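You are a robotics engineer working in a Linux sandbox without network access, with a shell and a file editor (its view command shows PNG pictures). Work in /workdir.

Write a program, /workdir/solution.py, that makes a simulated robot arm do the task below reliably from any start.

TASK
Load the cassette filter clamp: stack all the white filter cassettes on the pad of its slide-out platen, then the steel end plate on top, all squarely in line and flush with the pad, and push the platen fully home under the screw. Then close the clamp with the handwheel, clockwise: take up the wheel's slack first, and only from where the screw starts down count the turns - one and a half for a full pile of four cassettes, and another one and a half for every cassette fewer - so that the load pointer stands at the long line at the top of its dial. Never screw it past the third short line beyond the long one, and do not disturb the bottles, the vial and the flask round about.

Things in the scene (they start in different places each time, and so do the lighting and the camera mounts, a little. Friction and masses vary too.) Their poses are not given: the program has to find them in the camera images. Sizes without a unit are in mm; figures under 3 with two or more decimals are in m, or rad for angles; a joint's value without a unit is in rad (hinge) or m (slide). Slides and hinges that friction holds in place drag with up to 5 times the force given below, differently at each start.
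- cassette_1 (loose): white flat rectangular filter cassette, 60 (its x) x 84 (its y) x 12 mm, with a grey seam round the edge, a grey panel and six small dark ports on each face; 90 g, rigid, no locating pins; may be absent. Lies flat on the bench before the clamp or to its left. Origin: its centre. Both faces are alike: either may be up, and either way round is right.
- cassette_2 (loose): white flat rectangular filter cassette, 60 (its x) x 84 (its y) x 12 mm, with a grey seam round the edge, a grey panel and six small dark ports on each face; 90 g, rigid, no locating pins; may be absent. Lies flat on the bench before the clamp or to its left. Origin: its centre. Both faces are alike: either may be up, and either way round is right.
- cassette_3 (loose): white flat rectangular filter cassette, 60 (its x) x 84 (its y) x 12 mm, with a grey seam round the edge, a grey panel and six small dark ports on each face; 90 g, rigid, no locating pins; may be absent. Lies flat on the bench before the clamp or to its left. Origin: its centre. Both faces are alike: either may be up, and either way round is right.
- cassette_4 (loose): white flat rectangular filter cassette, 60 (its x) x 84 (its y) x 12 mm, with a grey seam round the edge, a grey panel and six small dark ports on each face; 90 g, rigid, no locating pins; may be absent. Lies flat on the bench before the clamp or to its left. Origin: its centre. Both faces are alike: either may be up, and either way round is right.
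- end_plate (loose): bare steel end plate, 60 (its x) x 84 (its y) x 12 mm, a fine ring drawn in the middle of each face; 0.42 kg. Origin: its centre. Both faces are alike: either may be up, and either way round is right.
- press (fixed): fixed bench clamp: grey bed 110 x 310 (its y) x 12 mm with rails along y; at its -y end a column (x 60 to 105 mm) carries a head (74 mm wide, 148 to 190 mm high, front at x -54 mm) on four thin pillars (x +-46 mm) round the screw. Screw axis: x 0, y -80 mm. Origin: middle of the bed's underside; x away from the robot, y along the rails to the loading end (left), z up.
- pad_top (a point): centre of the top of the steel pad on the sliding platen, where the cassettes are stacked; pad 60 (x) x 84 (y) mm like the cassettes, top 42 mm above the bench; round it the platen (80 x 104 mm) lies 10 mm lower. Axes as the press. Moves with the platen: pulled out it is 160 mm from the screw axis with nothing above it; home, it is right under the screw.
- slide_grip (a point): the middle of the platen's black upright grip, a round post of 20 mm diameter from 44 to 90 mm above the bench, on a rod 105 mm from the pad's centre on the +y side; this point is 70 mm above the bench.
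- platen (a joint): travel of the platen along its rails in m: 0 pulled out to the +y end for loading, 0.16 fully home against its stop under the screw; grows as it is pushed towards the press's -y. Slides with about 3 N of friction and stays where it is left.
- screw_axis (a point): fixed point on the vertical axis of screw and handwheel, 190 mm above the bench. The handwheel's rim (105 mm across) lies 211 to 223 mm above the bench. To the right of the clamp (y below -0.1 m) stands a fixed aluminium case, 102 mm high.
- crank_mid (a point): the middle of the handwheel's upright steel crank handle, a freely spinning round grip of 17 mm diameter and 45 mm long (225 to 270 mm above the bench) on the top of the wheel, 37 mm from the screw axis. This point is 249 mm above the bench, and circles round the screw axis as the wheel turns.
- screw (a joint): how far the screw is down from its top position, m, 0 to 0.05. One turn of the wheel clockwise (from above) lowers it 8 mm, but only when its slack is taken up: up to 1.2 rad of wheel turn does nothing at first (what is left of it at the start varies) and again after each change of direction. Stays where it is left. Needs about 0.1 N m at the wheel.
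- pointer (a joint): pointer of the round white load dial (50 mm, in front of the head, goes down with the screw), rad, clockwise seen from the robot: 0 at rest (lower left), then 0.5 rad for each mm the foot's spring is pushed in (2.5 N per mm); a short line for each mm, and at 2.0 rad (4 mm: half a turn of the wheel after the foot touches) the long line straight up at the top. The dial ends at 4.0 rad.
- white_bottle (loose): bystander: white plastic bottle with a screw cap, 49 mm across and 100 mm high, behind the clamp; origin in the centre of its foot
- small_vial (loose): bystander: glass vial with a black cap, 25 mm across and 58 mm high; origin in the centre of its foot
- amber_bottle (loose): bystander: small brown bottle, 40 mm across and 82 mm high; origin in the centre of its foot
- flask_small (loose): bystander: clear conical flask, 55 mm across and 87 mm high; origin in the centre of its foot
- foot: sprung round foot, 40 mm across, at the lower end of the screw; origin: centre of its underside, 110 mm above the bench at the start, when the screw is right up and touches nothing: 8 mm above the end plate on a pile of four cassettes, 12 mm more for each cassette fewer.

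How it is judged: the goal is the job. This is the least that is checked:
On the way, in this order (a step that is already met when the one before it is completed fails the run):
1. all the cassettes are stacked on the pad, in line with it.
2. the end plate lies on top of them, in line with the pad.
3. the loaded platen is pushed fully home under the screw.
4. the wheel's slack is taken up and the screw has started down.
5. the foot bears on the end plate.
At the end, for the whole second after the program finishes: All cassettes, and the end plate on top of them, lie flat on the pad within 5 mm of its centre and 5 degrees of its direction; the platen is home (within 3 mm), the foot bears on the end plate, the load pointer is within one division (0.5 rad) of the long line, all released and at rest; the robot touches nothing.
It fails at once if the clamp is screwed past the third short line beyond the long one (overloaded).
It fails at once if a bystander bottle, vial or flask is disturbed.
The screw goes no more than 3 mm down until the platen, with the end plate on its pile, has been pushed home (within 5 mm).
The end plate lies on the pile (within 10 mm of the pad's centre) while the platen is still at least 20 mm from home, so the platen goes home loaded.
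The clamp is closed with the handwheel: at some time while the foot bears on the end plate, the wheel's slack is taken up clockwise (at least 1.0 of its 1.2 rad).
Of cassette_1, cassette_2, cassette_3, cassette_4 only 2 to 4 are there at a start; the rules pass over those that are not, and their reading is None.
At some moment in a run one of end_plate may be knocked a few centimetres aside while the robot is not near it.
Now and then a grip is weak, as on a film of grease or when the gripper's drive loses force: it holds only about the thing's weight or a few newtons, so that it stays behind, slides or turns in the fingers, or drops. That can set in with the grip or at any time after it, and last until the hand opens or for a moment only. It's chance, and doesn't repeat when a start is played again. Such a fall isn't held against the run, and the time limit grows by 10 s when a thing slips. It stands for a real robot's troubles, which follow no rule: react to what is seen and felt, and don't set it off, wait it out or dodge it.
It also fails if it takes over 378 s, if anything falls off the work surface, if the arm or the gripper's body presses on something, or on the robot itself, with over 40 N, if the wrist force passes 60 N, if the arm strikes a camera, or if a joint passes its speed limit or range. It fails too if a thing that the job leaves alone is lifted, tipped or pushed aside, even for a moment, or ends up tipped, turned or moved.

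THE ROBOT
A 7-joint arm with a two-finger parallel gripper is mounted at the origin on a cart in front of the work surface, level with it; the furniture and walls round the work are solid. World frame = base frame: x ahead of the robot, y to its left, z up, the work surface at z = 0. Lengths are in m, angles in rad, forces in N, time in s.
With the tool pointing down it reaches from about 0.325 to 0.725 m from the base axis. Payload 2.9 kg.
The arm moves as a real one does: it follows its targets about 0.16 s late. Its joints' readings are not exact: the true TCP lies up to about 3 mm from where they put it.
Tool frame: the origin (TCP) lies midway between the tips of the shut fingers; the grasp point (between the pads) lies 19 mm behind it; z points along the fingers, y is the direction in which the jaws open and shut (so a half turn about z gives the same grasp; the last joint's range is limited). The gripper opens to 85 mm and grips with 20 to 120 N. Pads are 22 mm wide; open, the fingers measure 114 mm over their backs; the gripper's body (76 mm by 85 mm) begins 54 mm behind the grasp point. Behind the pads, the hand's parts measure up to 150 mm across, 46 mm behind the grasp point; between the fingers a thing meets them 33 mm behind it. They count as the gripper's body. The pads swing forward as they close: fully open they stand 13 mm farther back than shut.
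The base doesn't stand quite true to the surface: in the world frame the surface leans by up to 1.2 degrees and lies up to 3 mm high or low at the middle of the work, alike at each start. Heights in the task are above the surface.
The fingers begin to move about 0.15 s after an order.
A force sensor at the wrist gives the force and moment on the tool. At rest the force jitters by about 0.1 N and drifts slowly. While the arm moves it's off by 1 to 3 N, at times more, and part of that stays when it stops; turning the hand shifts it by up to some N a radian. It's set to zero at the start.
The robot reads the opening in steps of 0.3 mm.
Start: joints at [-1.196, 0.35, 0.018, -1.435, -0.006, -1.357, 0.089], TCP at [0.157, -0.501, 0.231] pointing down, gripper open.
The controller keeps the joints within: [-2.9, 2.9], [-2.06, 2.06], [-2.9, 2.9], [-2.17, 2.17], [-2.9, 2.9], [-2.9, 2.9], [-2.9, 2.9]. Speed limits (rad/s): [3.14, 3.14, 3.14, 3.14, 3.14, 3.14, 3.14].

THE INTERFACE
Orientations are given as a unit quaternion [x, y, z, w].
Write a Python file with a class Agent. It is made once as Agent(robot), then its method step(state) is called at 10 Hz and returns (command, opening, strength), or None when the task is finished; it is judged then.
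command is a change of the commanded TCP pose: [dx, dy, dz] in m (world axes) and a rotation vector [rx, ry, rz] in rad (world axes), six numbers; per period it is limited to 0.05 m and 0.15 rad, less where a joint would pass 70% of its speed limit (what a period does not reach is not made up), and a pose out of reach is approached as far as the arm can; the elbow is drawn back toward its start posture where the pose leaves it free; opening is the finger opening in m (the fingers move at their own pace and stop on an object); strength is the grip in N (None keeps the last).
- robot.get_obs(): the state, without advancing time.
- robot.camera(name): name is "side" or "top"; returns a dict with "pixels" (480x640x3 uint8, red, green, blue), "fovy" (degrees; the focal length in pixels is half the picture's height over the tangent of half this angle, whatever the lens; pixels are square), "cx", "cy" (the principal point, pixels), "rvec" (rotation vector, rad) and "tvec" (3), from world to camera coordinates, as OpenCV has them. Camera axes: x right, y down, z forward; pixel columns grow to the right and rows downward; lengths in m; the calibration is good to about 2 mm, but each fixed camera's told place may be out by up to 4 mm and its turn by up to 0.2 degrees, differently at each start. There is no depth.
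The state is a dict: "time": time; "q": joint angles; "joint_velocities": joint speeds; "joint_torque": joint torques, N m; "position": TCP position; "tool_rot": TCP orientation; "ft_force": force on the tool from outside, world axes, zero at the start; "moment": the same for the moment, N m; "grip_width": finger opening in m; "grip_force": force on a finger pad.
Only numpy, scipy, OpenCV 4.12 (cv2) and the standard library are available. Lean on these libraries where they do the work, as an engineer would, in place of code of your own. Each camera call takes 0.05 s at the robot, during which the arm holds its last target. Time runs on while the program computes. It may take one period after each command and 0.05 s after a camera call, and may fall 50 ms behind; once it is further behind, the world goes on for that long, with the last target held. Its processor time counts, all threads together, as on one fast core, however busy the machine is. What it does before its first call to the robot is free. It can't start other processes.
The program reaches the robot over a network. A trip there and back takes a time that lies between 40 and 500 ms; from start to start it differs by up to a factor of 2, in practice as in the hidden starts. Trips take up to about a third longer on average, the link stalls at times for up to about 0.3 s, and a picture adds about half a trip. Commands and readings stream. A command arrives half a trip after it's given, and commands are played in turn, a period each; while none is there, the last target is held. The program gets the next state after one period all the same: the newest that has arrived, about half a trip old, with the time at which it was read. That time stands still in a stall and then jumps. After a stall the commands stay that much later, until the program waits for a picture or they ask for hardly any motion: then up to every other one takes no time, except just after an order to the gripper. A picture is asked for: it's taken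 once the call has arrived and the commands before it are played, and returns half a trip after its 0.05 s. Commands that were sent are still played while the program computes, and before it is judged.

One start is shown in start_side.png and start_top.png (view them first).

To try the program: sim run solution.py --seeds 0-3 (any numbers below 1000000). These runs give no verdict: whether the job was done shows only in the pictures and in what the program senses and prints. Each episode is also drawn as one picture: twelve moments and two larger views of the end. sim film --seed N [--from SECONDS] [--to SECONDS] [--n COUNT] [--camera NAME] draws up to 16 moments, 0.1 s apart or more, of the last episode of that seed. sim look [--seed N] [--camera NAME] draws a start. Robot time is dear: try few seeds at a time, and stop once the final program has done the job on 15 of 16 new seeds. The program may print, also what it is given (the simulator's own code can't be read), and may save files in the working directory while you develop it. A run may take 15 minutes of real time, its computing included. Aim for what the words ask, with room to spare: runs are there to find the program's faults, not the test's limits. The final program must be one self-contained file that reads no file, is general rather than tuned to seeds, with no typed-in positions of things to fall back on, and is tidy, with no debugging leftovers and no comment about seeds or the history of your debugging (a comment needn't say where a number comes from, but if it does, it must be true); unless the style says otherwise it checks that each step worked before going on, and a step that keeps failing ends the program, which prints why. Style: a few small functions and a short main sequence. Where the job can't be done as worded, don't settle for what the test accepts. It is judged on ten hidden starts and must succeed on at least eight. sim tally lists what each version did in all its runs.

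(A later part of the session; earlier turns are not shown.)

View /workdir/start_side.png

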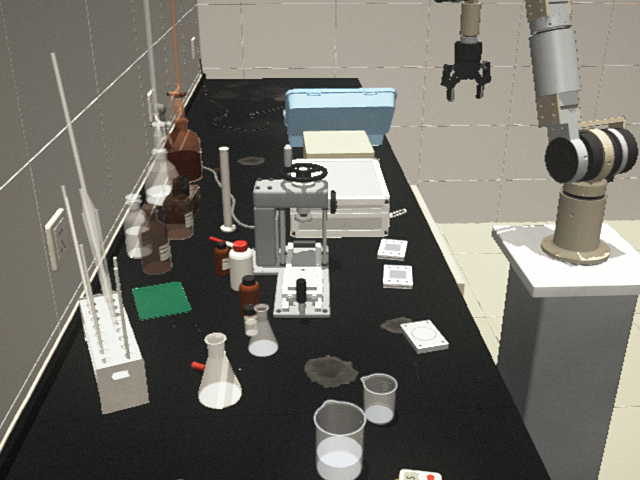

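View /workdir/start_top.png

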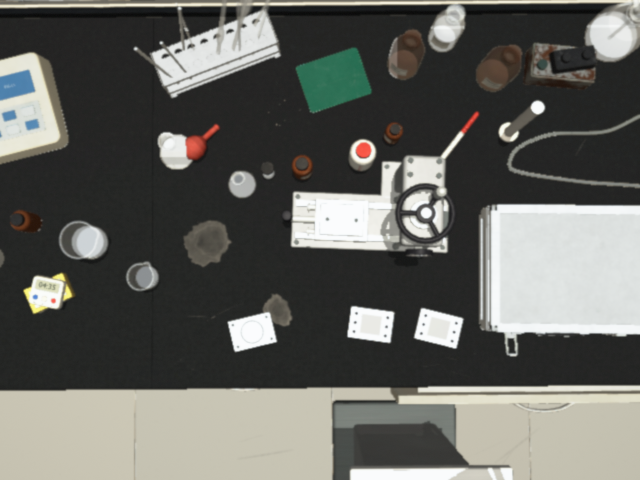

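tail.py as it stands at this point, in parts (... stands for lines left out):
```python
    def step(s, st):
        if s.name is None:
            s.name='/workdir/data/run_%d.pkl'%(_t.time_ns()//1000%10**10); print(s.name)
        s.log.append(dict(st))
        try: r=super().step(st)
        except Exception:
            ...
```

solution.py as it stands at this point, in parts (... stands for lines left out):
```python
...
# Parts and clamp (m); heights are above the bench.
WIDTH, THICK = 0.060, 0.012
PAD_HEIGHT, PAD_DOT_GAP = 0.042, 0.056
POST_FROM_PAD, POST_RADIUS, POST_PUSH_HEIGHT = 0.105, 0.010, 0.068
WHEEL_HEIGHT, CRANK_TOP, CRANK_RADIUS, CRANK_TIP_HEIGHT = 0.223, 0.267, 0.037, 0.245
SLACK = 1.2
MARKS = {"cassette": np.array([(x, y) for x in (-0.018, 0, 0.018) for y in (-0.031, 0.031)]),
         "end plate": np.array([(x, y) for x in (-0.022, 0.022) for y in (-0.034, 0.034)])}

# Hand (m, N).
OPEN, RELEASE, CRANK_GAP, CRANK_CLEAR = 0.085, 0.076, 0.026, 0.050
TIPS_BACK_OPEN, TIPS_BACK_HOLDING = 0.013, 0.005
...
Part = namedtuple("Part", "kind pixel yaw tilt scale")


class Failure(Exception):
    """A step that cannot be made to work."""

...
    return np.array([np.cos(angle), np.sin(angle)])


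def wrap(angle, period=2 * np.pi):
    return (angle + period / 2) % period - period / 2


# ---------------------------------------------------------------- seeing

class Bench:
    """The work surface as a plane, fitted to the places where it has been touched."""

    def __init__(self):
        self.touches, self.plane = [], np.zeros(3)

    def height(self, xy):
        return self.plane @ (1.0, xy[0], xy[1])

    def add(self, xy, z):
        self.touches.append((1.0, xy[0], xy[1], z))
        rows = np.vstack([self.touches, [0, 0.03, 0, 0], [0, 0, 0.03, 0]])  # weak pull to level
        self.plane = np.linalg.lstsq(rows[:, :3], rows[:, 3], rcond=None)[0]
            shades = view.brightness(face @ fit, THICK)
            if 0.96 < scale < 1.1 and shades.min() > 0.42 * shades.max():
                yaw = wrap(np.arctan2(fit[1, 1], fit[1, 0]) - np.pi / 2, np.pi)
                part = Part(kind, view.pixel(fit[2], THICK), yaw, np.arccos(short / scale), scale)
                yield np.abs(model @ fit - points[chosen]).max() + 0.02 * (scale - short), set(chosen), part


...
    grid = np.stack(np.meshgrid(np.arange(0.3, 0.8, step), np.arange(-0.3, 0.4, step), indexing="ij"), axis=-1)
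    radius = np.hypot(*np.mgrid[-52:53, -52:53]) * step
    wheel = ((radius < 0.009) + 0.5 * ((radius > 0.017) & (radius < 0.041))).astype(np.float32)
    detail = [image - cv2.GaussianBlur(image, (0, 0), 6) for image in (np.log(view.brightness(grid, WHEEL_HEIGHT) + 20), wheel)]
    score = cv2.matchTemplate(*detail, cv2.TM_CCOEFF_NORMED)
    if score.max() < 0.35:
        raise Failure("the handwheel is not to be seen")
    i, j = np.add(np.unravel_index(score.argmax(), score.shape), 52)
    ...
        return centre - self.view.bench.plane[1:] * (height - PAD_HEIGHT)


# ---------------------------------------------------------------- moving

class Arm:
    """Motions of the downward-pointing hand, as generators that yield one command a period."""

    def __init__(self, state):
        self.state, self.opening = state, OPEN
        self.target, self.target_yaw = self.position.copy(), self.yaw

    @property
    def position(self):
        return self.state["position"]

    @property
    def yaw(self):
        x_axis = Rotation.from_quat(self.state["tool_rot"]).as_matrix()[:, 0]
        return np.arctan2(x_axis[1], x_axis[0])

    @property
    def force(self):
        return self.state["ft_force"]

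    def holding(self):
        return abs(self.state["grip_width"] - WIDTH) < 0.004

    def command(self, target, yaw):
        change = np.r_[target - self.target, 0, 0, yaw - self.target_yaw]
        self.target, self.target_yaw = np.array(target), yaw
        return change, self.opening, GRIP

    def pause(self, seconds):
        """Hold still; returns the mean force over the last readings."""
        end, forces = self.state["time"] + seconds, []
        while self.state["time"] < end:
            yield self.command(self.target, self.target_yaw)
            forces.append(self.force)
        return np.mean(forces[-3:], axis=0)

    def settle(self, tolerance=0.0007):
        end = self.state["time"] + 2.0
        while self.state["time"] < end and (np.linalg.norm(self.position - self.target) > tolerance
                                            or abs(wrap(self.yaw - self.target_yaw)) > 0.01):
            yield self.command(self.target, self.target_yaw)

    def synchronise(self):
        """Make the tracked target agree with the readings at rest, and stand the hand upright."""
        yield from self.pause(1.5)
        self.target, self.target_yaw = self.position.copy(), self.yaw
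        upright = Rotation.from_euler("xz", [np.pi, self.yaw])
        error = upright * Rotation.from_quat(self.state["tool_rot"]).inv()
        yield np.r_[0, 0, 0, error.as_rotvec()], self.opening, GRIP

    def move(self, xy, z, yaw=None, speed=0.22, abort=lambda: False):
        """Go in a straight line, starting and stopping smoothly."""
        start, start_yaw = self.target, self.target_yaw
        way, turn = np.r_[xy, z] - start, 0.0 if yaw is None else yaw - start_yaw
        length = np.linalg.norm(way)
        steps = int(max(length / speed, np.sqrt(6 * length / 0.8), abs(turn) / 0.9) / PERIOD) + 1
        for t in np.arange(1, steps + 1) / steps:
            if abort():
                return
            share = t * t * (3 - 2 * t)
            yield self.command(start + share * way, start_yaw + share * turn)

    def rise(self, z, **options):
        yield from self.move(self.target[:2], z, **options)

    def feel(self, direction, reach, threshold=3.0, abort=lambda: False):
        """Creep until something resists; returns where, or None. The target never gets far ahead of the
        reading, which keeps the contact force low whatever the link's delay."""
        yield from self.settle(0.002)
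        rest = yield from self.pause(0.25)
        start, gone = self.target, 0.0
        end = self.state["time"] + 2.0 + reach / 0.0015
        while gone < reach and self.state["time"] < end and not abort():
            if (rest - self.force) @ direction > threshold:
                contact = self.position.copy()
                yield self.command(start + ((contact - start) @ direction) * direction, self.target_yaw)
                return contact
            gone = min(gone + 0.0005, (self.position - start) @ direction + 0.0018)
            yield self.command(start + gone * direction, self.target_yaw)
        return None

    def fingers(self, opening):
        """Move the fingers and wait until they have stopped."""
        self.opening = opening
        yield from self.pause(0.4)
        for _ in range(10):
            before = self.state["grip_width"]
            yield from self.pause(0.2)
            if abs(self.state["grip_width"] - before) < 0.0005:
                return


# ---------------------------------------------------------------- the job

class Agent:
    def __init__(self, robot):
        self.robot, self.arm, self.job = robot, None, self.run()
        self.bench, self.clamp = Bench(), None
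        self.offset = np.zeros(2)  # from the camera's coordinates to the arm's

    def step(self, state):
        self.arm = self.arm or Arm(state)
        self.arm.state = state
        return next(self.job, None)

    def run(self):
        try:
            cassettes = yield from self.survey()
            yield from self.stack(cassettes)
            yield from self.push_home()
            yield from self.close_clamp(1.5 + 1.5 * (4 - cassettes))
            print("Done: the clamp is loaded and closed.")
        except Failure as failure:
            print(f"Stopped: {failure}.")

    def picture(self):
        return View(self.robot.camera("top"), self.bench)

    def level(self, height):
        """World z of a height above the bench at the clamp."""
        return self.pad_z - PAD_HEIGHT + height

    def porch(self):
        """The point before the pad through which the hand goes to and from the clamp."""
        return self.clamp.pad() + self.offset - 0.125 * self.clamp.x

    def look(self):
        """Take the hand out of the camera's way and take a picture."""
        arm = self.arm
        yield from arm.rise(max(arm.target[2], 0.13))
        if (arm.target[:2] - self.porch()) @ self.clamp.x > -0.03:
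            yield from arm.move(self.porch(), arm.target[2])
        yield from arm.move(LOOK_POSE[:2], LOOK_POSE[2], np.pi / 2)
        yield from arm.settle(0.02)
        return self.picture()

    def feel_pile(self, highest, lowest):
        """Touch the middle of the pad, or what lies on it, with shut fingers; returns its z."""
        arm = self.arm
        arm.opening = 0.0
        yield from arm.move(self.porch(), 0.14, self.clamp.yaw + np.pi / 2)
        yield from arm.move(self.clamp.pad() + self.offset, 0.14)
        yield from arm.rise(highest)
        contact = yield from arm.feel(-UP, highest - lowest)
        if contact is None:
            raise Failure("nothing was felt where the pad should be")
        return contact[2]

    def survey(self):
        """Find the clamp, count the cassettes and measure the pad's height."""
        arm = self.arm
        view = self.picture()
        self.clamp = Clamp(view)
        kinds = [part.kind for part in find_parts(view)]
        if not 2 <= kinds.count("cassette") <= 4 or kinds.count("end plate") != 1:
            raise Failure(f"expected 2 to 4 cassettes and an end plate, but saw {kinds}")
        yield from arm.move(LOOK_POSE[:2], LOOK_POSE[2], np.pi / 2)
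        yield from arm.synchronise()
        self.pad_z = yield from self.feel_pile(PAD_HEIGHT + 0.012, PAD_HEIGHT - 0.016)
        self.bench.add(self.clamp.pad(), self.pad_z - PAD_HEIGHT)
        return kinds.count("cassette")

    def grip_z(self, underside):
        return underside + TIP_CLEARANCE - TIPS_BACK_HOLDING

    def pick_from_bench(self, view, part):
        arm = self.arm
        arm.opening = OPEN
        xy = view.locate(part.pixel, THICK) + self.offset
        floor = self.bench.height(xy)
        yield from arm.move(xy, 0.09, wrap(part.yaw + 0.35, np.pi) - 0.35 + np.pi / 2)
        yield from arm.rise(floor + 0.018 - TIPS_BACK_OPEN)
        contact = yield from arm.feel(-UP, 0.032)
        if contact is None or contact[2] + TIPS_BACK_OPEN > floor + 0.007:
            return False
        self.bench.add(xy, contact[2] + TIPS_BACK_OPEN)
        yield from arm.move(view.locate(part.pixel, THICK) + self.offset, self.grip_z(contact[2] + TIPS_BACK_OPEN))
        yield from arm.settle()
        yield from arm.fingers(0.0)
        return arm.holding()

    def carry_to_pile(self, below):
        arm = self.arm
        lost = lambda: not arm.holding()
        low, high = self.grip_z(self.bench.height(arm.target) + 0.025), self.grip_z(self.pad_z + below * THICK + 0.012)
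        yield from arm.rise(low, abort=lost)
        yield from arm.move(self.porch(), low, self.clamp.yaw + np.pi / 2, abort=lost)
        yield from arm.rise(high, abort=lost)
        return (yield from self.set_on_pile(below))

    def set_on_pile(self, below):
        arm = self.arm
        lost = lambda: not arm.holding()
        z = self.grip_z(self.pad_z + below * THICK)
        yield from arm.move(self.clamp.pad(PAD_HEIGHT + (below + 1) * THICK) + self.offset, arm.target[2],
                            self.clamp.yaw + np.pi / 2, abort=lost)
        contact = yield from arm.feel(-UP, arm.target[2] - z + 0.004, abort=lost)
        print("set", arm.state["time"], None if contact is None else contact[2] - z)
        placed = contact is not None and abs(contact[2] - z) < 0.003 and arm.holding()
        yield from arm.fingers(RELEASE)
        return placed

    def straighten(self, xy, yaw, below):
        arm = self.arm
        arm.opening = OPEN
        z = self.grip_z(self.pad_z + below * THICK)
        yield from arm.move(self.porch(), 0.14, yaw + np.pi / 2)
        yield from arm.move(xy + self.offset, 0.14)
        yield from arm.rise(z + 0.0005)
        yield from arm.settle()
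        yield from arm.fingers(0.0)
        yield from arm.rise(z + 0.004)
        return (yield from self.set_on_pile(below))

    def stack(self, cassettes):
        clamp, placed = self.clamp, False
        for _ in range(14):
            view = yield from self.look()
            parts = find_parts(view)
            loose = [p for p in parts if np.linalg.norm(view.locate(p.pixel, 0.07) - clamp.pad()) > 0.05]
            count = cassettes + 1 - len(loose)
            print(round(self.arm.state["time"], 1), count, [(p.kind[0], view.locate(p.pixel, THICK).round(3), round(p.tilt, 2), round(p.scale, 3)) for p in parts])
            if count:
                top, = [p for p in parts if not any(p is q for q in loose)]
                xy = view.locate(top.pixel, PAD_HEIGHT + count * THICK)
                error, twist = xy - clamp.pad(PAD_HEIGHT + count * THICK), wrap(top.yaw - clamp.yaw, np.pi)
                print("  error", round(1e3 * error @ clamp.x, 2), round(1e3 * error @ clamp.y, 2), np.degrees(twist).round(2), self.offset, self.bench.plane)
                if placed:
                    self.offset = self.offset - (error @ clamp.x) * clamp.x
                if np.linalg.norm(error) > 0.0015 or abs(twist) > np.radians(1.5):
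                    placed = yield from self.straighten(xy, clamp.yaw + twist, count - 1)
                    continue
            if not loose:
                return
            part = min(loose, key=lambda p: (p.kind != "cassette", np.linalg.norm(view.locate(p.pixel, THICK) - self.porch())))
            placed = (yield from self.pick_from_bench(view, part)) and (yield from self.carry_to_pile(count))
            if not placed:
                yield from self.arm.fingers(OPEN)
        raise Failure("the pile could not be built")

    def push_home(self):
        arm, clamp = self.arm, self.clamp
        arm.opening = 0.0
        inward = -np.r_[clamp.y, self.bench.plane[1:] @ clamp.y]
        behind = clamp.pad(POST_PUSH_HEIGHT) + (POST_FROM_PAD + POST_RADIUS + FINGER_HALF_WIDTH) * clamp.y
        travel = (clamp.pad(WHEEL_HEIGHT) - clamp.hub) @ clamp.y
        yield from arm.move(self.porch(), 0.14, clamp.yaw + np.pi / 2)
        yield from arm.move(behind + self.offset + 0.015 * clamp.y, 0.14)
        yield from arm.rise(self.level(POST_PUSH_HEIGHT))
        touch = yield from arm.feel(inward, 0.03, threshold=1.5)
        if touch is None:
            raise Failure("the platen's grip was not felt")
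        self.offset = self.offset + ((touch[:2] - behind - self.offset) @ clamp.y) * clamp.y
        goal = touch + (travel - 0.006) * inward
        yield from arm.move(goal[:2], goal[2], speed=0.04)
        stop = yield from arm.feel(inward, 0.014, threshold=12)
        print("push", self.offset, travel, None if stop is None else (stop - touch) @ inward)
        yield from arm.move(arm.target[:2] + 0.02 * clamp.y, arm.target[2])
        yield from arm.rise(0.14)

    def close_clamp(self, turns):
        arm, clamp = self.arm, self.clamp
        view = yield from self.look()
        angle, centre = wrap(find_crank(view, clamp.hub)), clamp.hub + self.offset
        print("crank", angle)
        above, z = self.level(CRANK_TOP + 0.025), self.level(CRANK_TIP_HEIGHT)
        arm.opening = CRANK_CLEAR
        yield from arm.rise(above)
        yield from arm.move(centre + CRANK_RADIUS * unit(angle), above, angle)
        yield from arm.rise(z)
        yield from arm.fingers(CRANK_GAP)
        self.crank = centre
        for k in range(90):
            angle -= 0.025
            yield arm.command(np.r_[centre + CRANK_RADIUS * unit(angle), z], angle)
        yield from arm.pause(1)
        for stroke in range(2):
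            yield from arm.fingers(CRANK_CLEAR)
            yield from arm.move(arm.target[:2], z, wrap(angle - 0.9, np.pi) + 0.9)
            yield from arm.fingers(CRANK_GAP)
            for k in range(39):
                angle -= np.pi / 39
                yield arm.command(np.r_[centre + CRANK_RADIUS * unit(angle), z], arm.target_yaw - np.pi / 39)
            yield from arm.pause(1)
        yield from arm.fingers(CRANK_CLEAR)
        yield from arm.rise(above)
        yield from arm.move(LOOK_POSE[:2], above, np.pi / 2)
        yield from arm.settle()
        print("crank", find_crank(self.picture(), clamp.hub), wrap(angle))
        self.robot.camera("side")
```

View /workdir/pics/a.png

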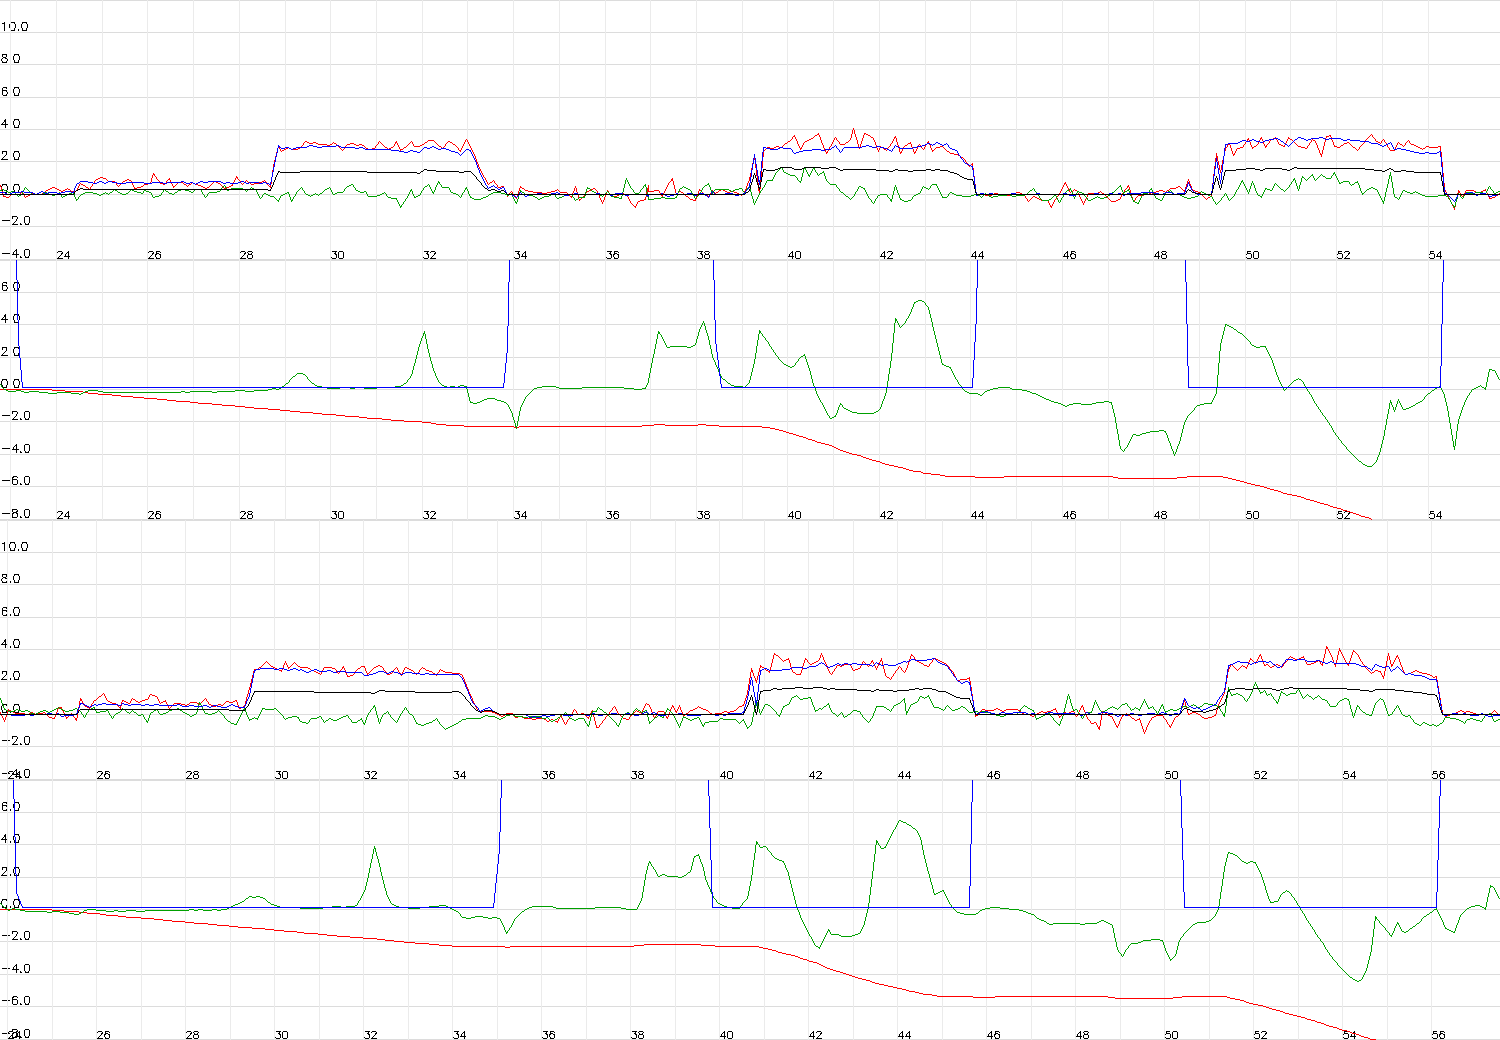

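```bash
cd /workdir; python3 - <<'E'
s=open('solution.py').read()
head=s[:s.index('# ---------------------------------------------------------------- moving')]
head=head.replace('''POST_FROM_PAD, POST_RADIUS, POST_PUSH_HEIGHT = 0.105, 0.010, 0.068
WHEEL_HEIGHT, CRANK_TOP, CRANK_RADIUS, CRANK_TIP_HEIGHT = 0.223, 0.267, 0.037, 0.245
SLACK = 1.2
''','''POST_FROM_PAD, POST_RADIUS = 0.105, 0.010
WHEEL_HEIGHT, CRANK_TOP, CRANK_RADIUS, CRANK_WIDTH = 0.223, 0.270, 0.037, 0.017
SLACK = 1.2  # rad, at most
''')
a=head.index('# Hand (m, N).');b=head.index('class Failure')
head=head[:a]+'''# Hand (m, N, rad).
OPEN, RELEASE, CRANK_GAP, CRANK_CLEAR = 0.085, 0.078, 0.024, 0.050
TIPS_BACK_OPEN, TIPS_BACK_HOLDING = 0.013, 0.0045  # fingertips behind the TCP
FINGER_HALF_WIDTH, TIP_CLEARANCE = 0.011, 0.0012
GRIP = 80.0
MAX_YAW = 2.5
LOOK_XY, LOOK_Z = np.array([0.36, -0.11]), 0.20  # out of the top camera's way
SAFE_Z = 0.135  # clears the full pile, the platen's grip and the bottles
PUSH_HEIGHT, CRANK_HEIGHT = 0.068, 0.245

MAX_TILT = 0.18  # rad; a part that seems tilted more does not lie flat

Part = namedtuple("Part", "kind pixel yaw tilt height")


'''+head[b:]
head=head.replace('''                part = Part(kind, view.pixel(fit[2], THICK), yaw, np.arccos(short / scale), scale)
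''','''                height = THICK + (1 - 1 / scale) * view.eye[2]  # rough, from its apparent size
                part = Part(kind, view.pixel(fit[2], THICK), yaw, np.arccos(short / scale), height)
''')
head=head.replace('''    detail = [image - cv2.GaussianBlur(image, (0, 0), 6) for image in (np.log(view.brightness(grid, WHEEL_HEIGHT) + 20), wheel)]
    score = cv2.matchTemplate(*detail, cv2.TM_CCOEFF_NORMED)
    if score.max() < 0.35:''','''    scene = np.log(view.brightness(grid, WHEEL_HEIGHT) + 20)
    details = [image - cv2.GaussianBlur(image, (0, 0), 6) for image in (scene, wheel)]
    score = cv2.matchTemplate(*details, cv2.TM_CCOEFF_NORMED)
    if score.max() < 0.3:''')
head=head.replace('''def wrap(angle, period=2 * np.pi):
    return (angle + period / 2) % period - period / 2
''','''def wrap(angle, period=2 * np.pi):
    return (angle + period / 2) % period - period / 2


def distance(a, b):
    return np.linalg.norm(a - b)


def jaw_yaw(part_yaw):
    """Hand yaw that closes the jaws across a part's width and is within the last joint's range."""
    return wrap(part_yaw + 0.35, np.pi) - 0.35 + np.pi / 2


def grip_z(underside):
    """TCP z at which the fingertips end just above the underside of the part they hold."""
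    return underside + TIP_CLEARANCE - TIPS_BACK_HOLDING
''')
tail='''# ---------------------------------------------------------------- moving

class Arm:
    """Motions of the downward-pointing hand, as generators that yield one command a period."""

    def __init__(self, state):
        self.state, self.opening = state, OPEN
        self.target, self.target_yaw = self.position.copy(), self.yaw

    @property
    def time(self):
        return self.state["time"]

    @property
    def position(self):
        return self.state["position"]

    @property
    def yaw(self):
        x_axis = Rotation.from_quat(self.state["tool_rot"]).as_matrix()[:, 0]
        return np.arctan2(x_axis[1], x_axis[0])

    @property
    def force(self):
        return self.state["ft_force"]

    def lost(self):
        """No part is held squarely between the fingers."""
        return not -0.005 < self.state["grip_width"] - WIDTH < 0.002

    def weak(self):
        return self.lost() or self.state["grip_force"] < GRIP / 2

    def command(self, target, yaw=None):
        yaw = self.target_yaw if yaw is None else yaw
        change = np.r_[target - self.target, 0, 0, yaw - self.target_yaw]
        self.target, self.target_yaw = np.array(target), yaw
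        return change, self.opening, GRIP

    def pause(self, seconds):
        """Hold still; returns the mean force over the last readings."""
        end, forces = self.time + seconds, []
        while self.time < end:
            yield self.command(self.target)
            forces.append(self.force)
        return np.mean(forces[-3:], axis=0)

    def settle(self, tolerance=0.0007):
        end = self.time + 2.0
        while self.time < end and (distance(self.position, self.target) > tolerance
                                   or abs(wrap(self.yaw - self.target_yaw)) > 0.02):
            yield self.command(self.target)

    def synchronise(self):
        """Make the tracked target agree with the readings at rest, and stand the hand upright."""
        yield from self.pause(1.8)
        self.target, self.target_yaw = self.position.copy(), self.yaw
        upright = Rotation.from_euler("xz", [np.pi, self.yaw])
        error = upright * Rotation.from_quat(self.state["tool_rot"]).inv()
        yield np.r_[0, 0, 0, error.as_rotvec()], self.opening, GRIP

    def move(self, xy=None, z=None, yaw=None, speed=0.22, abort=lambda: False):
        """Go in a straight line, starting and stopping smoothly; what is not given stays as it is."""
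        start, start_yaw = self.target, self.target_yaw
        way = np.r_[start[:2] if xy is None else xy, start[2] if z is None else z] - start
        turn, length = 0.0 if yaw is None else yaw - start_yaw, np.linalg.norm(way)
        steps = int(np.ceil(max(length / speed, np.sqrt(6 * length / 0.8), abs(turn) / 0.95) / PERIOD))
        for t in np.linspace(0, 1, steps + 1)[1:]:
            if abort():
                return
            share = t * t * (3 - 2 * t)
            yield self.command(start + share * way, start_yaw + share * turn)

    def feel(self, direction, reach, threshold=1.8, lead=0.0022, abort=lambda: False):
        """Creep until something resists; returns where, or None. The target never gets more than `lead`
        ahead of the reading, which keeps the contact force low whatever the link's delay."""
        yield from self.settle(0.002)
        rest = yield from self.pause(0.25)
        start, gone, end = self.target, 0.0, self.time + 3.0 + reach / 0.0015
        while (self.position - start) @ direction < reach - 0.0005 and self.time < end and not abort():
            advance = (self.position - start) @ direction
            if (rest - self.force) @ direction > threshold:
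                contact = self.position.copy()
                yield self.command(start + advance * direction)
                return contact
            gone = min(gone + 0.0006, advance + lead, reach)
            yield self.command(start + gone * direction)
        return None

    def fingers(self, opening):
        """Move the fingers and wait until they have arrived or stopped on something."""
        self.opening, end = opening, self.time + 2.0
        while self.time < end and abs(self.state["grip_width"] - opening) > 0.001:
            before = self.state["grip_width"]
            yield from self.pause(0.05)
            if opening == 0 and before < WIDTH + 0.002 and abs(self.state["grip_width"] - before) < 0.0005:
                return


class Crank:
    """Drives the crank handle round. The jaws stand loosely round it and turn with the wheel, so that one
    pad pushes it along its circle and the arm never strains against the screw's bearing."""

    def __init__(self, arm, centre, z):
        self.arm, self.centre, self.z = arm, centre, z
        self.aim = None  # where round the circle the hand is sent; clockwise is negative

    def point(self):
        return self.centre + CRANK_RADIUS * unit(self.aim)

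    def angle(self):
        """Where the handle is while the pad pushes it, counted on through whole turns."""
        x, y = self.arm.position[:2] - self.centre
        play = (self.arm.state["grip_width"] - CRANK_WIDTH) / 2 / CRANK_RADIUS
        return self.aim + wrap(np.arctan2(y, x) - self.aim) + play

    def wound_back_yaw(self):
        return MAX_YAW - (MAX_YAW - self.aim) % np.pi

    def engage(self, angle):
        arm, self.aim = self.arm, angle
        arm.opening = CRANK_CLEAR
        yield from arm.move(z=self.z + 0.05)
        yield from arm.move(self.point(), yaw=self.wound_back_yaw())
        yield from arm.move(z=self.z + 0.032)
        if (yield from arm.feel(-UP, 0.012, threshold=3.0)) is not None:
            raise Failure("the fingers did not pass round the crank handle")
        yield from arm.move(z=self.z)
        yield from arm.settle(0.002)
        yield from arm.fingers(CRANK_GAP)

    def release(self):
        yield from self.arm.fingers(CRANK_CLEAR)
        yield from self.arm.move(z=self.z + 0.05)
        yield from self.arm.move(LOOK_XY, yaw=np.pi / 2)

    def advance(self, rate):
        if np.linalg.norm(self.arm.force) > 35:
            raise Failure("the handwheel is jammed")
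        self.aim -= rate * PERIOD
        return self.arm.command(np.r_[self.point(), self.z], self.arm.target_yaw - rate * PERIOD)

    def take_up_slack(self):
        """Turn slowly through more than the slack; returns the angle where the screw's drag set in."""
        end, trace = self.angle() - SLACK - 0.6, []
        while self.angle() > end and self.aim > end - 1.0:
            yield self.advance(0.25)
            trace.append((self.angle(), self.arm.state["grip_force"]))
        angles, drag = np.transpose(trace)
        drag = ndimage.median_filter(drag, 5, mode="nearest")
        loaded = np.median(drag[-10:])
        if loaded < 0.7:
            raise Failure("the screw was not felt to start down")
        return angles[np.argmax(drag > 0.7 * loaded)]

    def turn_to(self, goal):
        """Turn on to the goal, or until the handle is no longer felt; returns where it was last felt."""
        arm, felt = self.arm, self.angle()
        while self.angle() > goal + 0.05 and self.angle() > felt - 0.8:
            if arm.target_yaw < -MAX_YAW:
                yield from arm.pause(0.3)
                yield from arm.fingers(CRANK_CLEAR)
                yield from arm.move(yaw=arm.target_yaw + np.pi)
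                yield from arm.settle(0.004)
                yield from arm.fingers(CRANK_GAP)
            yield self.advance(np.clip(0.7 * (self.angle() - goal), 0.15, 0.7))
            if arm.state["grip_force"] > 0.5:
                felt = min(felt, self.angle())
        yield from arm.pause(0.5)
        return felt


# ---------------------------------------------------------------- the job

class Agent:
    def __init__(self, robot):
        self.robot, self.arm, self.job = robot, None, self.run()
        self.bench, self.clamp, self.pad_z = Bench(), None, None
        self.offset = np.zeros(2)  # from the camera's xy to the arm's, learned on the way

    def step(self, state):
        self.arm = self.arm or Arm(state)
        self.arm.state = state
        return next(self.job, None)

    def run(self):
        try:
            cassettes = yield from self.survey()
            yield from self.stack(cassettes)
            yield from self.push_home()
            yield from self.close_clamp(turns=1.5 + 1.5 * (4 - cassettes))
            print(f"Done: {cassettes} cassettes and the end plate are clamped.")
        except Failure as failure:
            print(f"Stopped: {failure}.")

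    # Getting about

    def picture(self):
        return View(self.robot.camera("top"), self.bench)

    def porch(self):
        """The point before the pad through which the hand goes to and from the clamp."""
        return self.clamp.pad() + self.offset - 0.12 * self.clamp.x

    def clear_of_dial(self, xy):
        """The nearest point where the wide part of the hand can pass up and down before the dial."""
        out = xy - self.clamp.hub - self.offset
        if abs(out @ self.clamp.y) > 0.08:
            return xy
        return xy - max(0.0, out @ self.clamp.x + 0.165) * self.clamp.x

    def approach(self, xy, z, yaw):
        """Bring the hand from the look pose, or from low over the bench, to a point above its work."""
        if (xy - self.porch()) @ self.clamp.x > 0.02:
            yield from self.arm.move(self.porch(), SAFE_Z, yaw)
            yield from self.arm.move(xy)
        else:
            yield from self.arm.move(self.clear_of_dial(xy), 0.1, yaw)
            if distance(self.clear_of_dial(xy), xy) > 0:
                yield from self.arm.move(z=z + 0.005)
                yield from self.arm.move(xy)
        yield from self.arm.move(z=z)

    def look(self):
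        """Take the hand out of the camera's way and take a picture."""
        arm = self.arm
        if distance(self.clear_of_dial(arm.target[:2]), arm.target[:2]) > 0:
            yield from arm.move(z=arm.target[2] + 0.025)
            yield from arm.move(self.clear_of_dial(arm.target[:2]))
        yield from arm.move(z=max(arm.target[2], SAFE_Z))
        if (arm.target[:2] - self.porch()) @ self.clamp.x > 0.02:
            yield from arm.move(self.porch())
        yield from arm.move(LOOK_XY, LOOK_Z, np.pi / 2)
        yield from arm.settle(0.02)
        return self.picture()

    def touch_top(self, xy, highest, lowest):
        """Touch whatever is at xy with shut fingers; returns its z."""
        self.arm.opening = 0.0
        yield from self.approach(xy + self.offset, highest, jaw_yaw(self.clamp.yaw))
        contact = yield from self.arm.feel(-UP, highest - lowest)
        if contact is None:
            raise Failure("nothing was felt where the camera showed something")
        return contact[2]

    def survey(self):
        """Find the clamp, count the cassettes and measure the pad's height."""
        view = self.picture()
        self.clamp = Clamp(view)
        kinds = [part.kind for part in find_parts(view)]
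        if not 2 <= kinds.count("cassette") <= 4 or kinds.count("end plate") != 1:
            raise Failure(f"expected 2 to 4 cassettes and an end plate, but saw {kinds}")
        yield from self.arm.move(LOOK_XY, LOOK_Z, np.pi / 2)
        yield from self.arm.synchronise()
        self.pad_z = yield from self.touch_top(self.clamp.pad(), PAD_HEIGHT + 0.010, PAD_HEIGHT - 0.016)
        self.bench.add(self.clamp.pad(), self.pad_z - PAD_HEIGHT)
        return kinds.count("cassette")

    # Stacking

    def straddle(self, view, part):
        """Stand the open fingers either side of a part on the bench; False if something is in the way."""
        arm = self.arm
        arm.opening = OPEN
        xy = view.locate(part.pixel, THICK) + self.offset
        expected = self.bench.height(xy)
        yield from self.approach(xy, expected + 0.016 - TIPS_BACK_OPEN, jaw_yaw(part.yaw))
        contact = yield from arm.feel(-UP, 0.030)
        if contact is None or contact[2] + TIPS_BACK_OPEN > expected + 0.007:
            return False
        floor = contact[2] + TIPS_BACK_OPEN
        self.bench.add(xy, floor)
        yield from arm.move(view.locate(part.pixel, THICK) + self.offset, grip_z(floor))
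        return True

    def fetch(self, hover):
        """Grip the straddled part and carry it to the porch, at the height `hover`. If the grip goes weak
        the part is put back and gripped afresh. False if it is lost or cannot be gripped."""
        arm = self.arm
        spot, z, yaw = arm.target[:2], arm.target[2], arm.target_yaw
        for _ in range(4):
            yield from arm.settle()
            yield from arm.fingers(0.0)
            if arm.lost():
                break
            yield from arm.move(z=z + 0.025, abort=arm.weak)
            yield from arm.move(self.porch(), yaw=jaw_yaw(self.clamp.yaw), abort=arm.weak)
            yield from arm.move(z=hover, abort=arm.weak)
            if not arm.weak():
                return True
            print("weak", arm.time, arm.state["grip_force"], arm.state["grip_width"], arm.target[2] - z) #DBG
            yield from arm.move(z=min(arm.target[2], z + 0.025), abort=arm.lost)
            yield from arm.move(spot, yaw=yaw, abort=arm.lost)
            yield from arm.feel(-UP, arm.target[2] - z, abort=arm.lost)
            if arm.lost():
                break
            yield from arm.fingers(OPEN)
            yield from arm.move(z=z)
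        print("not fetched", arm.time, arm.state["grip_width"]) #DBG
        yield from arm.fingers(OPEN)
        return False

    def hover_z(self, below):
        return grip_z(self.pad_z + below * THICK) + 0.012

    def set_on_pile(self, below):
        """Lower the held part onto `below` others and let go; returns the hand's xy if it sat down properly."""
        arm = self.arm
        z = grip_z(self.pad_z + below * THICK)
        xy = self.clamp.pad(PAD_HEIGHT + (below + 1) * THICK) + self.offset
        yield from arm.move(xy, self.hover_z(below), jaw_yaw(self.clamp.yaw))
        yield from arm.feel(-UP, arm.target[2] - z + 0.002, abort=arm.lost)
        print("set", arm.time, (arm.position[2] - z).round(4), arm.lost(), arm.weak()) #DBG
        sat_at = arm.position[:2] if not arm.lost() and abs(arm.position[2] - z) < 0.004 else None
        yield from arm.fingers(RELEASE)
        return sat_at

    def straighten(self, xy, yaw, below):
        """Lift the top part of the pile and set it down again in line."""
        arm = self.arm
        arm.opening = OPEN
        z = grip_z(self.pad_z + below * THICK) + 0.0005
        yield from self.approach(xy + self.offset, z + 0.006, jaw_yaw(yaw))
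        if (yield from arm.feel(-UP, 0.006, threshold=3.0)) is None:
            for _ in range(3):
                yield from arm.settle()
                yield from arm.fingers(0.0)
                yield from arm.move(z=self.hover_z(below), abort=arm.weak)
                if not arm.weak():
                    return (yield from self.set_on_pile(below))
                yield from arm.feel(-UP, arm.target[2] - z, abort=arm.lost)
                yield from arm.fingers(OPEN)
                yield from arm.move(z=z)
        return None

    def drag_clear(self, view, part, others):
        """Press a fingertip on a part that cannot be gripped where it lies and draw it onto free bench."""
        arm, clamp = self.arm, self.clamp
        xy = view.locate(part.pixel, part.height)
        if (xy - clamp.pad()) @ clamp.x > 0.02:
            raise Failure(f"the {part.kind} has fallen too near the bottles to be got back")
        taken = [view.locate(other.pixel, THICK) for other in others]
        spots = [clamp.pad() + a * clamp.x + b * clamp.y
                 for a in np.arange(-0.22, -0.125, 0.01) for b in np.arange(-0.04, 0.24, 0.01)]
        goal = min((spot for spot in spots if distance(spot, xy) > 0.05),
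                   key=lambda spot: distance(spot, xy) + 5 * sum(max(0, 0.11 - distance(spot, p)) for p in taken))
        floor = self.bench.height(xy)
        print("drag", arm.time, xy, goal, part) #DBG
        yield from self.touch_top(xy, floor + part.height + 0.018, floor - 0.003)
        start, length = arm.target[:2], distance(goal, xy)
        for gone in np.arange(0, length, 0.0012):
            z = max(arm.position[2] - 0.0018, floor + 0.006)
            yield arm.command(np.r_[start + gone / length * (goal - xy), z])
            if np.linalg.norm(arm.force[:2]) > 25:
                break
        yield from arm.pause(0.4)

    def stack(self, cassettes):
        """Look, do the one thing that the pile needs next, and look again, until it is complete."""
        clamp, order = self.clamp, ["cassette"] * cassettes + ["end plate"]
        count, sat_at, corrections, stubborn = 0, None, 0, None
        for _ in range(len(order) + 12):
            view = yield from self.look()
            parts = find_parts(view)
            piled = [part.tilt < MAX_TILT and part.height > PAD_HEIGHT
                     and distance(view.locate(part.pixel, part.height), clamp.pad()) < 0.05 for part in parts]
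            top = next((part for part, on in zip(parts, piled) if on), None)
            loose = [part for part, on in zip(parts, piled) if not on]
            print(round(self.arm.time, 1), count, [(p.kind[0], view.locate(p.pixel, p.height).round(3), round(p.yaw,2), round(p.tilt, 2), round(p.height, 3)) for p in parts]) #DBG
            leaning = [part for part in loose if part.tilt >= MAX_TILT or part.height > 2.5 * THICK
                       or stubborn is not None and distance(part.pixel, stubborn) < 5]
            stubborn = None
            if leaning:
                yield from self.drag_clear(view, leaning[0], [part for part in loose if part is not leaning[0]])
                sat_at = None
                continue
            if count != len(order) - len(loose):
                highest = self.pad_z + (count + 1) * THICK + 0.006
                z = yield from self.touch_top(clamp.pad(), highest, self.pad_z - 0.004)
                count, sat_at = round((z - self.pad_z) / THICK), None
                yield from self.look()
            if count:
                if top is None or top.kind != order[count - 1]:
                    raise Failure(f"the {order[count - 1]} is not to be seen on top of the pile")
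                height = PAD_HEIGHT + count * THICK
                xy = view.locate(top.pixel, height)
                if sat_at is not None:  # the jaws centred the part, which shows the offset across the pad
                    self.offset = self.offset + ((sat_at - xy - self.offset) @ clamp.x) * clamp.x
                error = xy - clamp.pad(height); print("  error", round(1e3 * error @ clamp.x, 2), round(1e3 * error @ clamp.y, 2), np.degrees(wrap(top.yaw - clamp.yaw, np.pi)).round(2), self.offset.round(4)) #DBG
                if (distance(xy, clamp.pad(height)) > 0.0018 + 0.0004 * corrections
                        or abs(wrap(top.yaw - clamp.yaw, np.pi)) > np.radians(1.5)):
                    sat_at, corrections = (yield from self.straighten(xy, top.yaw, count - 1)), min(corrections + 1, 3)
                    continue
            if count == len(order):
                return
            wanted = [part for part in loose if part.kind == order[count]]
            if not wanted:
                raise Failure(f"the next {order[count]} is not to be seen")
            part = min(wanted, key=lambda part: distance(view.locate(part.pixel, THICK), self.porch()))
            sat_at, corrections, stubborn = None, 0, part.pixel
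            if (yield from self.straddle(view, part)) and (yield from self.fetch(self.hover_z(count))):
                sat_at = yield from self.set_on_pile(count)
                count += sat_at is not None
        raise Failure("the pile could not be built in line")

    # Closing

    def push_home(self):
        """Push the platen's grip with shut fingers until the stop is felt where it ought to be."""
        arm, clamp = self.arm, self.clamp
        arm.opening = 0.0
        inward = -np.r_[clamp.y, self.bench.plane[1:] @ clamp.y]
        behind = clamp.pad(PUSH_HEIGHT) + (POST_FROM_PAD + POST_RADIUS + FINGER_HALF_WIDTH) * clamp.y
        travel = (clamp.pad(WHEEL_HEIGHT) - clamp.hub) @ clamp.y
        yield from self.approach(behind + self.offset + 0.016 * clamp.y,
                                 self.pad_z - PAD_HEIGHT + PUSH_HEIGHT, jaw_yaw(clamp.yaw))
        touch = yield from arm.feel(inward, 0.032, threshold=1.3, lead=0.004)
        if touch is None:
            raise Failure("the platen's grip was not felt")
        self.offset = self.offset + ((touch[:2] - behind - self.offset) @ clamp.y) * clamp.y
        near = touch + (travel - 0.006) * inward
        yield from arm.move(near[:2], near[2], speed=0.035, abort=lambda: np.linalg.norm(arm.force) > 30)
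        stop = yield from arm.feel(inward, 0.04, threshold=8.0, lead=0.03)
        print("push", arm.time, self.offset.round(4), round(travel, 4), None if stop is None else round((stop - touch) @ inward, 4), arm.force) #DBG
        yield from arm.move(arm.target[:2] + 0.015 * clamp.y)
        yield from arm.settle(0.004)
        if stop is None or abs((stop - touch) @ inward - travel) > 0.004:
            raise Failure("the platen did not stop at its home position")

    def close_clamp(self, turns):
        """Take up the slack, count the turns from there, and check with the camera where the crank ended."""
        hub = self.clamp.hub
        crank = Crank(self.arm, hub + self.offset, self.pad_z - PAD_HEIGHT + CRANK_HEIGHT)
        angle, goal = find_crank((yield from self.look()), hub), None
        for _ in range(4):
            yield from crank.engage(angle)
            if goal is None:
                goal = (yield from crank.take_up_slack()) - 2 * np.pi * turns
                print("slack", round(angle - goal - 2 * np.pi * turns, 2), self.arm.state["grip_force"]) #DBG
            felt = yield from crank.turn_to(goal)
            yield from crank.release()
            angle = felt + wrap(find_crank((yield from self.look()), hub) - felt)
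            print("crank", round(felt - goal, 2), round(angle - goal, 2)); self.robot.camera("side") #DBG
            if abs(angle - goal) < 0.3:
                return
            if angle < goal:
                raise Failure("the handwheel has gone past its count")
        raise Failure("the handwheel could not be turned to its count")
'''
open('work.py','w').write(head+tail)
E
cat > dev.sh <<'E'
grep -v '#DBG' work.py > solution.py
cat work.py tail.py $2 > dev.py; sim run dev.py --seeds $1 | sed 's/np.float64//g; s/array//g' | tee -a all.log
E
sed -i "s/        s.log.append(dict(st))/        s.log.append(dict(st))\n        if len(s.log)==2: s.robot.camera('side')/" tail.py
sh dev.sh 0-3
```

```text
seed 0: ran (256.31 s)
  peaks (forces smoothed over 0.04 s; joint_speed as a share of its limit): {'wrist_N': 22.46, 'joint_speed': 0.5}
  printed:
    /workdir/data/run_781004836.pkl
    17.0 0 [('c', ([0.427, 0.22 ]), (0.14), (0.05), (0.012)), ('c', ([0.43 , 0.121]), (-0.05), (0.08), (0.013)), ('c', ([0.427, 0.352]), (-0.3), (0.07), (0.014)), ('c', ([0.435, 0.001]), (-0.2), (0.09), (0.009)), ('e', ([0.526, 0.436]), (0.09), (0.12), (0.022))]
    set 33.9583 0.0013 False False
    38.3 1 [('c', ([0.427, 0.22 ]), (0.14), (0.06), (0.015)), ('c', ([0.435, 0.   ]), (-0.2), (0.07), (0.011)), ('c', ([0.427, 0.352]), (-0.3), (0.05), (0.016)), ('c', ([0.638, 0.141]), (-0.1), (0.12), (0.061)), ('e', ([0.526, 0.436]), (0.09), (0.11), (0.023))]
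      error 2.47 -0.23 0.24 [-0.0027  0.0003]
    set 55.025 0.005 False False
    59.3 1 [('c', ([0.427, 0.22 ]), (0.14), (0.06), (0.015)), ('c', ([0.435, 0.   ]), (-0.2), (0.07), (0.011)), ('c', ([0.427, 0.352]), (-0.3), (0.05), (0.016)), ('c', ([0.635, 0.142]), (-0.09), (0.08), (0.058)), ('e', ([0.541, 0.388]), (0.08), (0.09), (0.023))]
      error -0.42 0.64 0.39 [-0.0027  0.0003]
    set 75.225 0.0016 False False
    79.8 2 [('c', ([0.427, 0.352]), (-0.3), (0.07), (0.013)), ('c', ([0.435, 0.001]), (-0.2), (0.09), (0.014)), ('c', ([0.634, 0.141]), (-0.1), (0.1), (0.077)), ('e', ([0.541, 0.388]), (0.08), (0.09), (0.019))]
      error -0.24 -0.93 0.36 [-0.0025  0.0003]
    weak 89.7333 6.246354728937149 0.059697 0.025
    not fetched 90.4333 0.0
    93.8 2 [('c', ([0.427, 0.352]), (-0.3), (0.07), (0.013)), ('c', ([0.43 , 0.002]), (-0.18), (0.09), (0.019)), ('c', ([0.634, 0.141]), (-0.1), (0.1), (0.077)), ('e', ([0.541, 0.388]), (0.08), (0.09), (0.019))]
    drag 93.825 [0.43037297 0.00201761] [0.44279873 0.12072445] Part(kind='cassette', pixel=([434.43447233, 336.91113963]), yaw=(-0.18438374183480466), tilt=(0.09340393058894562), height=(0.018790850535421358))
    115.7 2 [('c', ([0.427, 0.352]), (-0.3), (0.07), (0.013)), ('c', ([0.442, 0.107]), (-0.19), (0.11), (0.016)), ('c', ([0.634, 0.141]), (-0.1), (0.1), (0.077)), ('e', ([0.541, 0.388]), (0.08), (0.09), (0.019))]
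      error -0.24 -0.89 0.37 [-0.0025  0.0003]
    set 132.4583 0.0013 False False
    136.6 3 [('c', ([0.427, 0.352]), (-0.3), (0.06), (0.013)), ('c', ([0.635, 0.141]), (-0.1), (0.06), (0.084)), ('e', ([0.541, 0.388]), (0.08), (0.09), (0.019))]
      error -0.31 -0.59 0.26 [-0.0023  0.0002]
    set 154.375 0.0012 False False
    158.4 4 [('c', ([0.635, 0.14 ]), (-0.11), (0.07), (0.097)), ('e', ([0.541, 0.388]), (0.08), (0.09), (0.019))]
      error -0.12 -0.9 -0.4 [-0.0022  0.0002]
    set 177.125 0.0014 False False
    181.2 5 [('e', ([0.634, 0.14 ]), (-0.1), (0.08), (0.111))]
      error -0.02 -0.77 0.3 [-0.0024  0.0002]
    push 195.9833 [-0.0023  0.0003] 0.1341 0.1335 [ 5.96889196 11.66601205  0.32630201]
    slack 0.98 1.4690016210079193
    crank 0.04 -0.07
    Done: 4 cassettes and the end plate are clamped.
seed 1: ran (219.02 s)
  peaks (forces smoothed over 0.04 s; joint_speed as a share of its limit): {'wrist_N': 20.71, 'joint_speed': 0.52}
  printed:
    /workdir/data/run_781005514.pkl
    16.8 0 [('c', ([0.425, 0.104]), (-0.05), (0.06), (0.007)), ('c', ([0.534, 0.444]), (-0.14), (0.1), (0.02)), ('c', ([0.411, 0.242]), (0.03), (0.08), (0.01)), ('c', ([ 0.421, -0.005]), (-0.03), (0.16), (0.016)), ('e', ([0.407, 0.352]), (0.29), (0.1), (0.016))]
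    set 33.275 0.0013 False False
    37.6 1 [('c', ([0.534, 0.444]), (-0.14), (0.1), (0.019)), ('c', ([0.411, 0.242]), (0.03), (0.07), (0.012)), ('c', ([0.613, 0.191]), (0.11), (0.12), (0.063)), ('c', ([ 0.421, -0.005]), (-0.03), (0.15), (0.021)), ('e', ([0.407, 0.352]), (0.29), (0.07), (0.016))]
      error -2.53 -0.33 0.89 [0.0025 0.0002]
    set 49.8083 0.0013 False False
    54.1 1 [('c', ([0.534, 0.444]), (-0.14), (0.1), (0.02)), ('c', ([0.412, 0.238]), (0.15), (0.06), (0.014)), ('c', ([ 0.421, -0.005]), (-0.03), (0.15), (0.02)), ('c', ([0.616, 0.191]), (0.09), (0.08), (0.054)), ('e', ([0.38 , 0.319]), (0.27), (0.11), (0.017))]
      error 0.12 -0.08 0.11 [0.0022 0.0002]
    set 70.2083 0.0016 False False
    74.5 2 [('c', ([0.534, 0.444]), (-0.14), (0.09), (0.016)), ('c', ([ 0.421, -0.005]), (-0.03), (0.14), (0.021)), ('c', ([0.616, 0.191]), (0.09), (0.13), (0.072)), ('e', ([0.38 , 0.319]), (0.27), (0.1), (0.014))]
      error -0.25 -0.16 -0.12 [0.0022 0.0002]
    set 91.2 0.0014 False False
    95.4 3 [('c', ([0.534, 0.444]), (-0.14), (0.09), (0.016)), ('c', ([0.616, 0.19 ]), (0.1), (0.06), (0.081)), ('e', ([0.38 , 0.319]), (0.27), (0.1), (0.014))]
      error -0.35 -0.86 0.53 [0.0025 0.0002]
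    set 114.2917 0.0012 False False
    118.4 4 [('c', ([0.616, 0.19 ]), (0.1), (0.09), (0.092)), ('e', ([0.38 , 0.319]), (0.27), (0.1), (0.014))]
      error -0.19 -0.82 0.47 [0.0027 0.0002]
    set 136.525 0.0018 False False
    140.6 5 [('e', ([0.616, 0.191]), (0.09), (0.11), (0.104))]
      error 0.07 -0.18 -0.14 [0.0024 0.0002]
    push 159.8417 [ 0.0028 -0.0043] 0.1455 0.145 [ 3.24258706 19.23613774 -1.38821292]
    slack 0.77 1.410173736512661
    crank 0.05 -0.05
    Done: 4 cassettes and the end plate are clamped.
seed 2: ran (216.48 s, 0.07 s of it while the program computed)
  peaks (forces smoothed over 0.04 s; joint_speed as a share of its limit): {'wrist_N': 13.96, 'joint_speed': 0.5}
  printed:
    /workdir/data/run_781004568.pkl
    17.7 0 [('c', ([0.532, 0.446]), (0.08), (0.06), (0.022)), ('c', ([ 0.432, -0.003]), (-0.19), (0.1), (0.01)), ('c', ([0.419, 0.235]), (-0.21), (0.12), (0.018)), ('c', ([0.426, 0.115]), (-0.27), (0.1), (0.015)), ('e', ([0.43 , 0.355]), (0.17), (0.08), (0.022))]
    set 34.7083 0.0011 False False
    39.0 1 [('c', ([0.532, 0.446]), (0.08), (0.05), (0.021)), ('c', ([ 0.432, -0.003]), (-0.19), (0.08), (0.012)), ('c', ([0.63, 0.16]), (-0.08), (0.09), (0.059)), ('c', ([0.419, 0.235]), (-0.21), (0.12), (0.021)), ('e', ([0.43 , 0.355]), (0.17), (0.07), (0.023))]
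      error 3.09 -0.32 0.3 [-0.003   0.0003]
    set 50.675 0.0013 False False
    54.9 1 [('c', ([0.532, 0.446]), (0.08), (0.04), (0.021)), ('c', ([ 0.432, -0.003]), (-0.19), (0.07), (0.012)), ('c', ([0.627, 0.161]), (-0.08), (0.07), (0.058)), ('c', ([0.419, 0.235]), (-0.21), (0.12), (0.021)), ('e', ([0.468, 0.33 ]), (0.17), (0.05), (0.023))]
      error -0.02 0.38 0.26 [-0.0033  0.0003]
    weak 64.075 22.52070128917694 0.0594 0.0026000000000000007
    set 74.3333 0.0009 False False
    78.7 2 [('c', ([0.532, 0.446]), (0.08), (0.04), (0.017)), ('c', ([0.627, 0.16 ]), (-0.08), (0.05), (0.068)), ('c', ([ 0.432, -0.003]), (-0.19), (0.09), (0.015)), ('e', ([0.468, 0.33 ]), (0.17), (0.05), (0.02))]
      error -0.14 0.02 0.55 [-0.0032  0.0003]
    set 94.8333 0.0013 False False
    99.0 3 [('c', ([0.532, 0.446]), (0.08), (0.04), (0.017)), ('c', ([0.627, 0.159]), (-0.08), (0.06), (0.081)), ('e', ([0.468, 0.33 ]), (0.17), (0.05), (0.02))]
      error -0.17 -0.66 0.44 [-0.003   0.0003]
    set 117.0833 0.0013 False False
    121.2 4 [('c', ([0.626, 0.159]), (-0.08), (0.13), (0.104)), ('e', ([0.468, 0.33 ]), (0.17), (0.05), (0.019))]
      error -0.02 -0.94 0.28 [-0.0032  0.0003]
    set 138.2833 0.0016 False False
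    142.4 5 [('e', ([0.626, 0.159]), (-0.09), (0.07), (0.106))]
      error -0.34 -0.84 -0.05 [-0.0029  0.0003]
    push 157.8583 [-0.003  -0.0005] 0.1508 0.1501 [ 4.46549121 12.8764339   2.09428955]
    slack 0.74 1.382342129945755
    crank 0.04 -0.03
    Done: 4 cassettes and the end plate are clamped.
seed 3: ran (269.88 s)
  peaks (forces smoothed over 0.04 s; joint_speed as a share of its limit): {'wrist_N': 31.5, 'joint_speed': 0.51}
  printed:
    /workdir/data/run_781004566.pkl
    17.4 0 [('c', ([0.521, 0.452]), (-0.12), (0.08), (0.022)), ('c', ([0.415, 0.228]), (0.01), (0.1), (0.015)), ('e', ([0.412, 0.349]), (-0.11), (0.06), (0.016))]
    weak 27.1583 12.690694481134415 0.059697 0.008800000000000002
    set 39.475 0.0013 False False
    43.7 1 [('c', ([0.612, 0.137]), (0.04), (0.03), (0.058)), ('c', ([0.521, 0.452]), (-0.12), (0.07), (0.022)), ('e', ([0.368, 0.345]), (-0.11), (0.06), (0.018))]
      error -0.33 0.72 0.59 [0.0003 0.    ]
    weak 54.35 15.826964378356934 0.059697 0.008800000000000002
    set 68.1667 0.0009 False False
    72.5 2 [('c', ([0.612, 0.136]), (0.04), (0.13), (0.077)), ('e', ([0.368, 0.345]), (-0.11), (0.09), (0.017))]
      error -0.12 0.24 0.89 [0.0004 0.    ]
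    weak 84.2 0.0 0.053163 0.025
    not fetched 85.0 0.0
    89.3 2 [('c', ([0.612, 0.136]), (0.04), (0.13), (0.077)), ('e', ([0.364, 0.345]), (-0.1), (0.09), (0.016))]
    drag 89.2917 [0.36436858 0.34467051] [0.38810042 0.29987791] Part(kind='end plate', pixel=([257.00546267, 358.16775648]), yaw=(-0.10342872601591901), tilt=(0.08992573324362134), height=(0.01638330897860281))
    108.2 2 [('c', ([0.612, 0.136]), (0.04), (0.13), (0.077)), ('e', ([0.385, 0.308]), (-0.08), (0.05), (0.015))]
      error -0.09 0.24 0.89 [0.0004 0.    ]
    set 126.4583 0.0014 False False
    130.6 3 [('e', ([0.612, 0.136]), (0.03), (0.06), (0.083))]
      error -0.03 0.14 0.12 [0.0006 0.    ]
    push 148.525 [0.0005 0.0045] 0.1339 0.1339 [-0.08499894 21.19067498  0.68130573]
    slack 1.12 1.3576054573059082
    crank 0.04 -0.1
    Done: 2 cassettes and the end plate are clamped.
seed 0 drawn, picture: /workdir/pics/film_22_0.png
seed 1 drawn, picture: /workdir/pics/film_22_1.png
seed 2 drawn, picture: /workdir/pics/film_22_2.png
seed 3 drawn, picture: /workdir/pics/film_22_3.png
4 run
```

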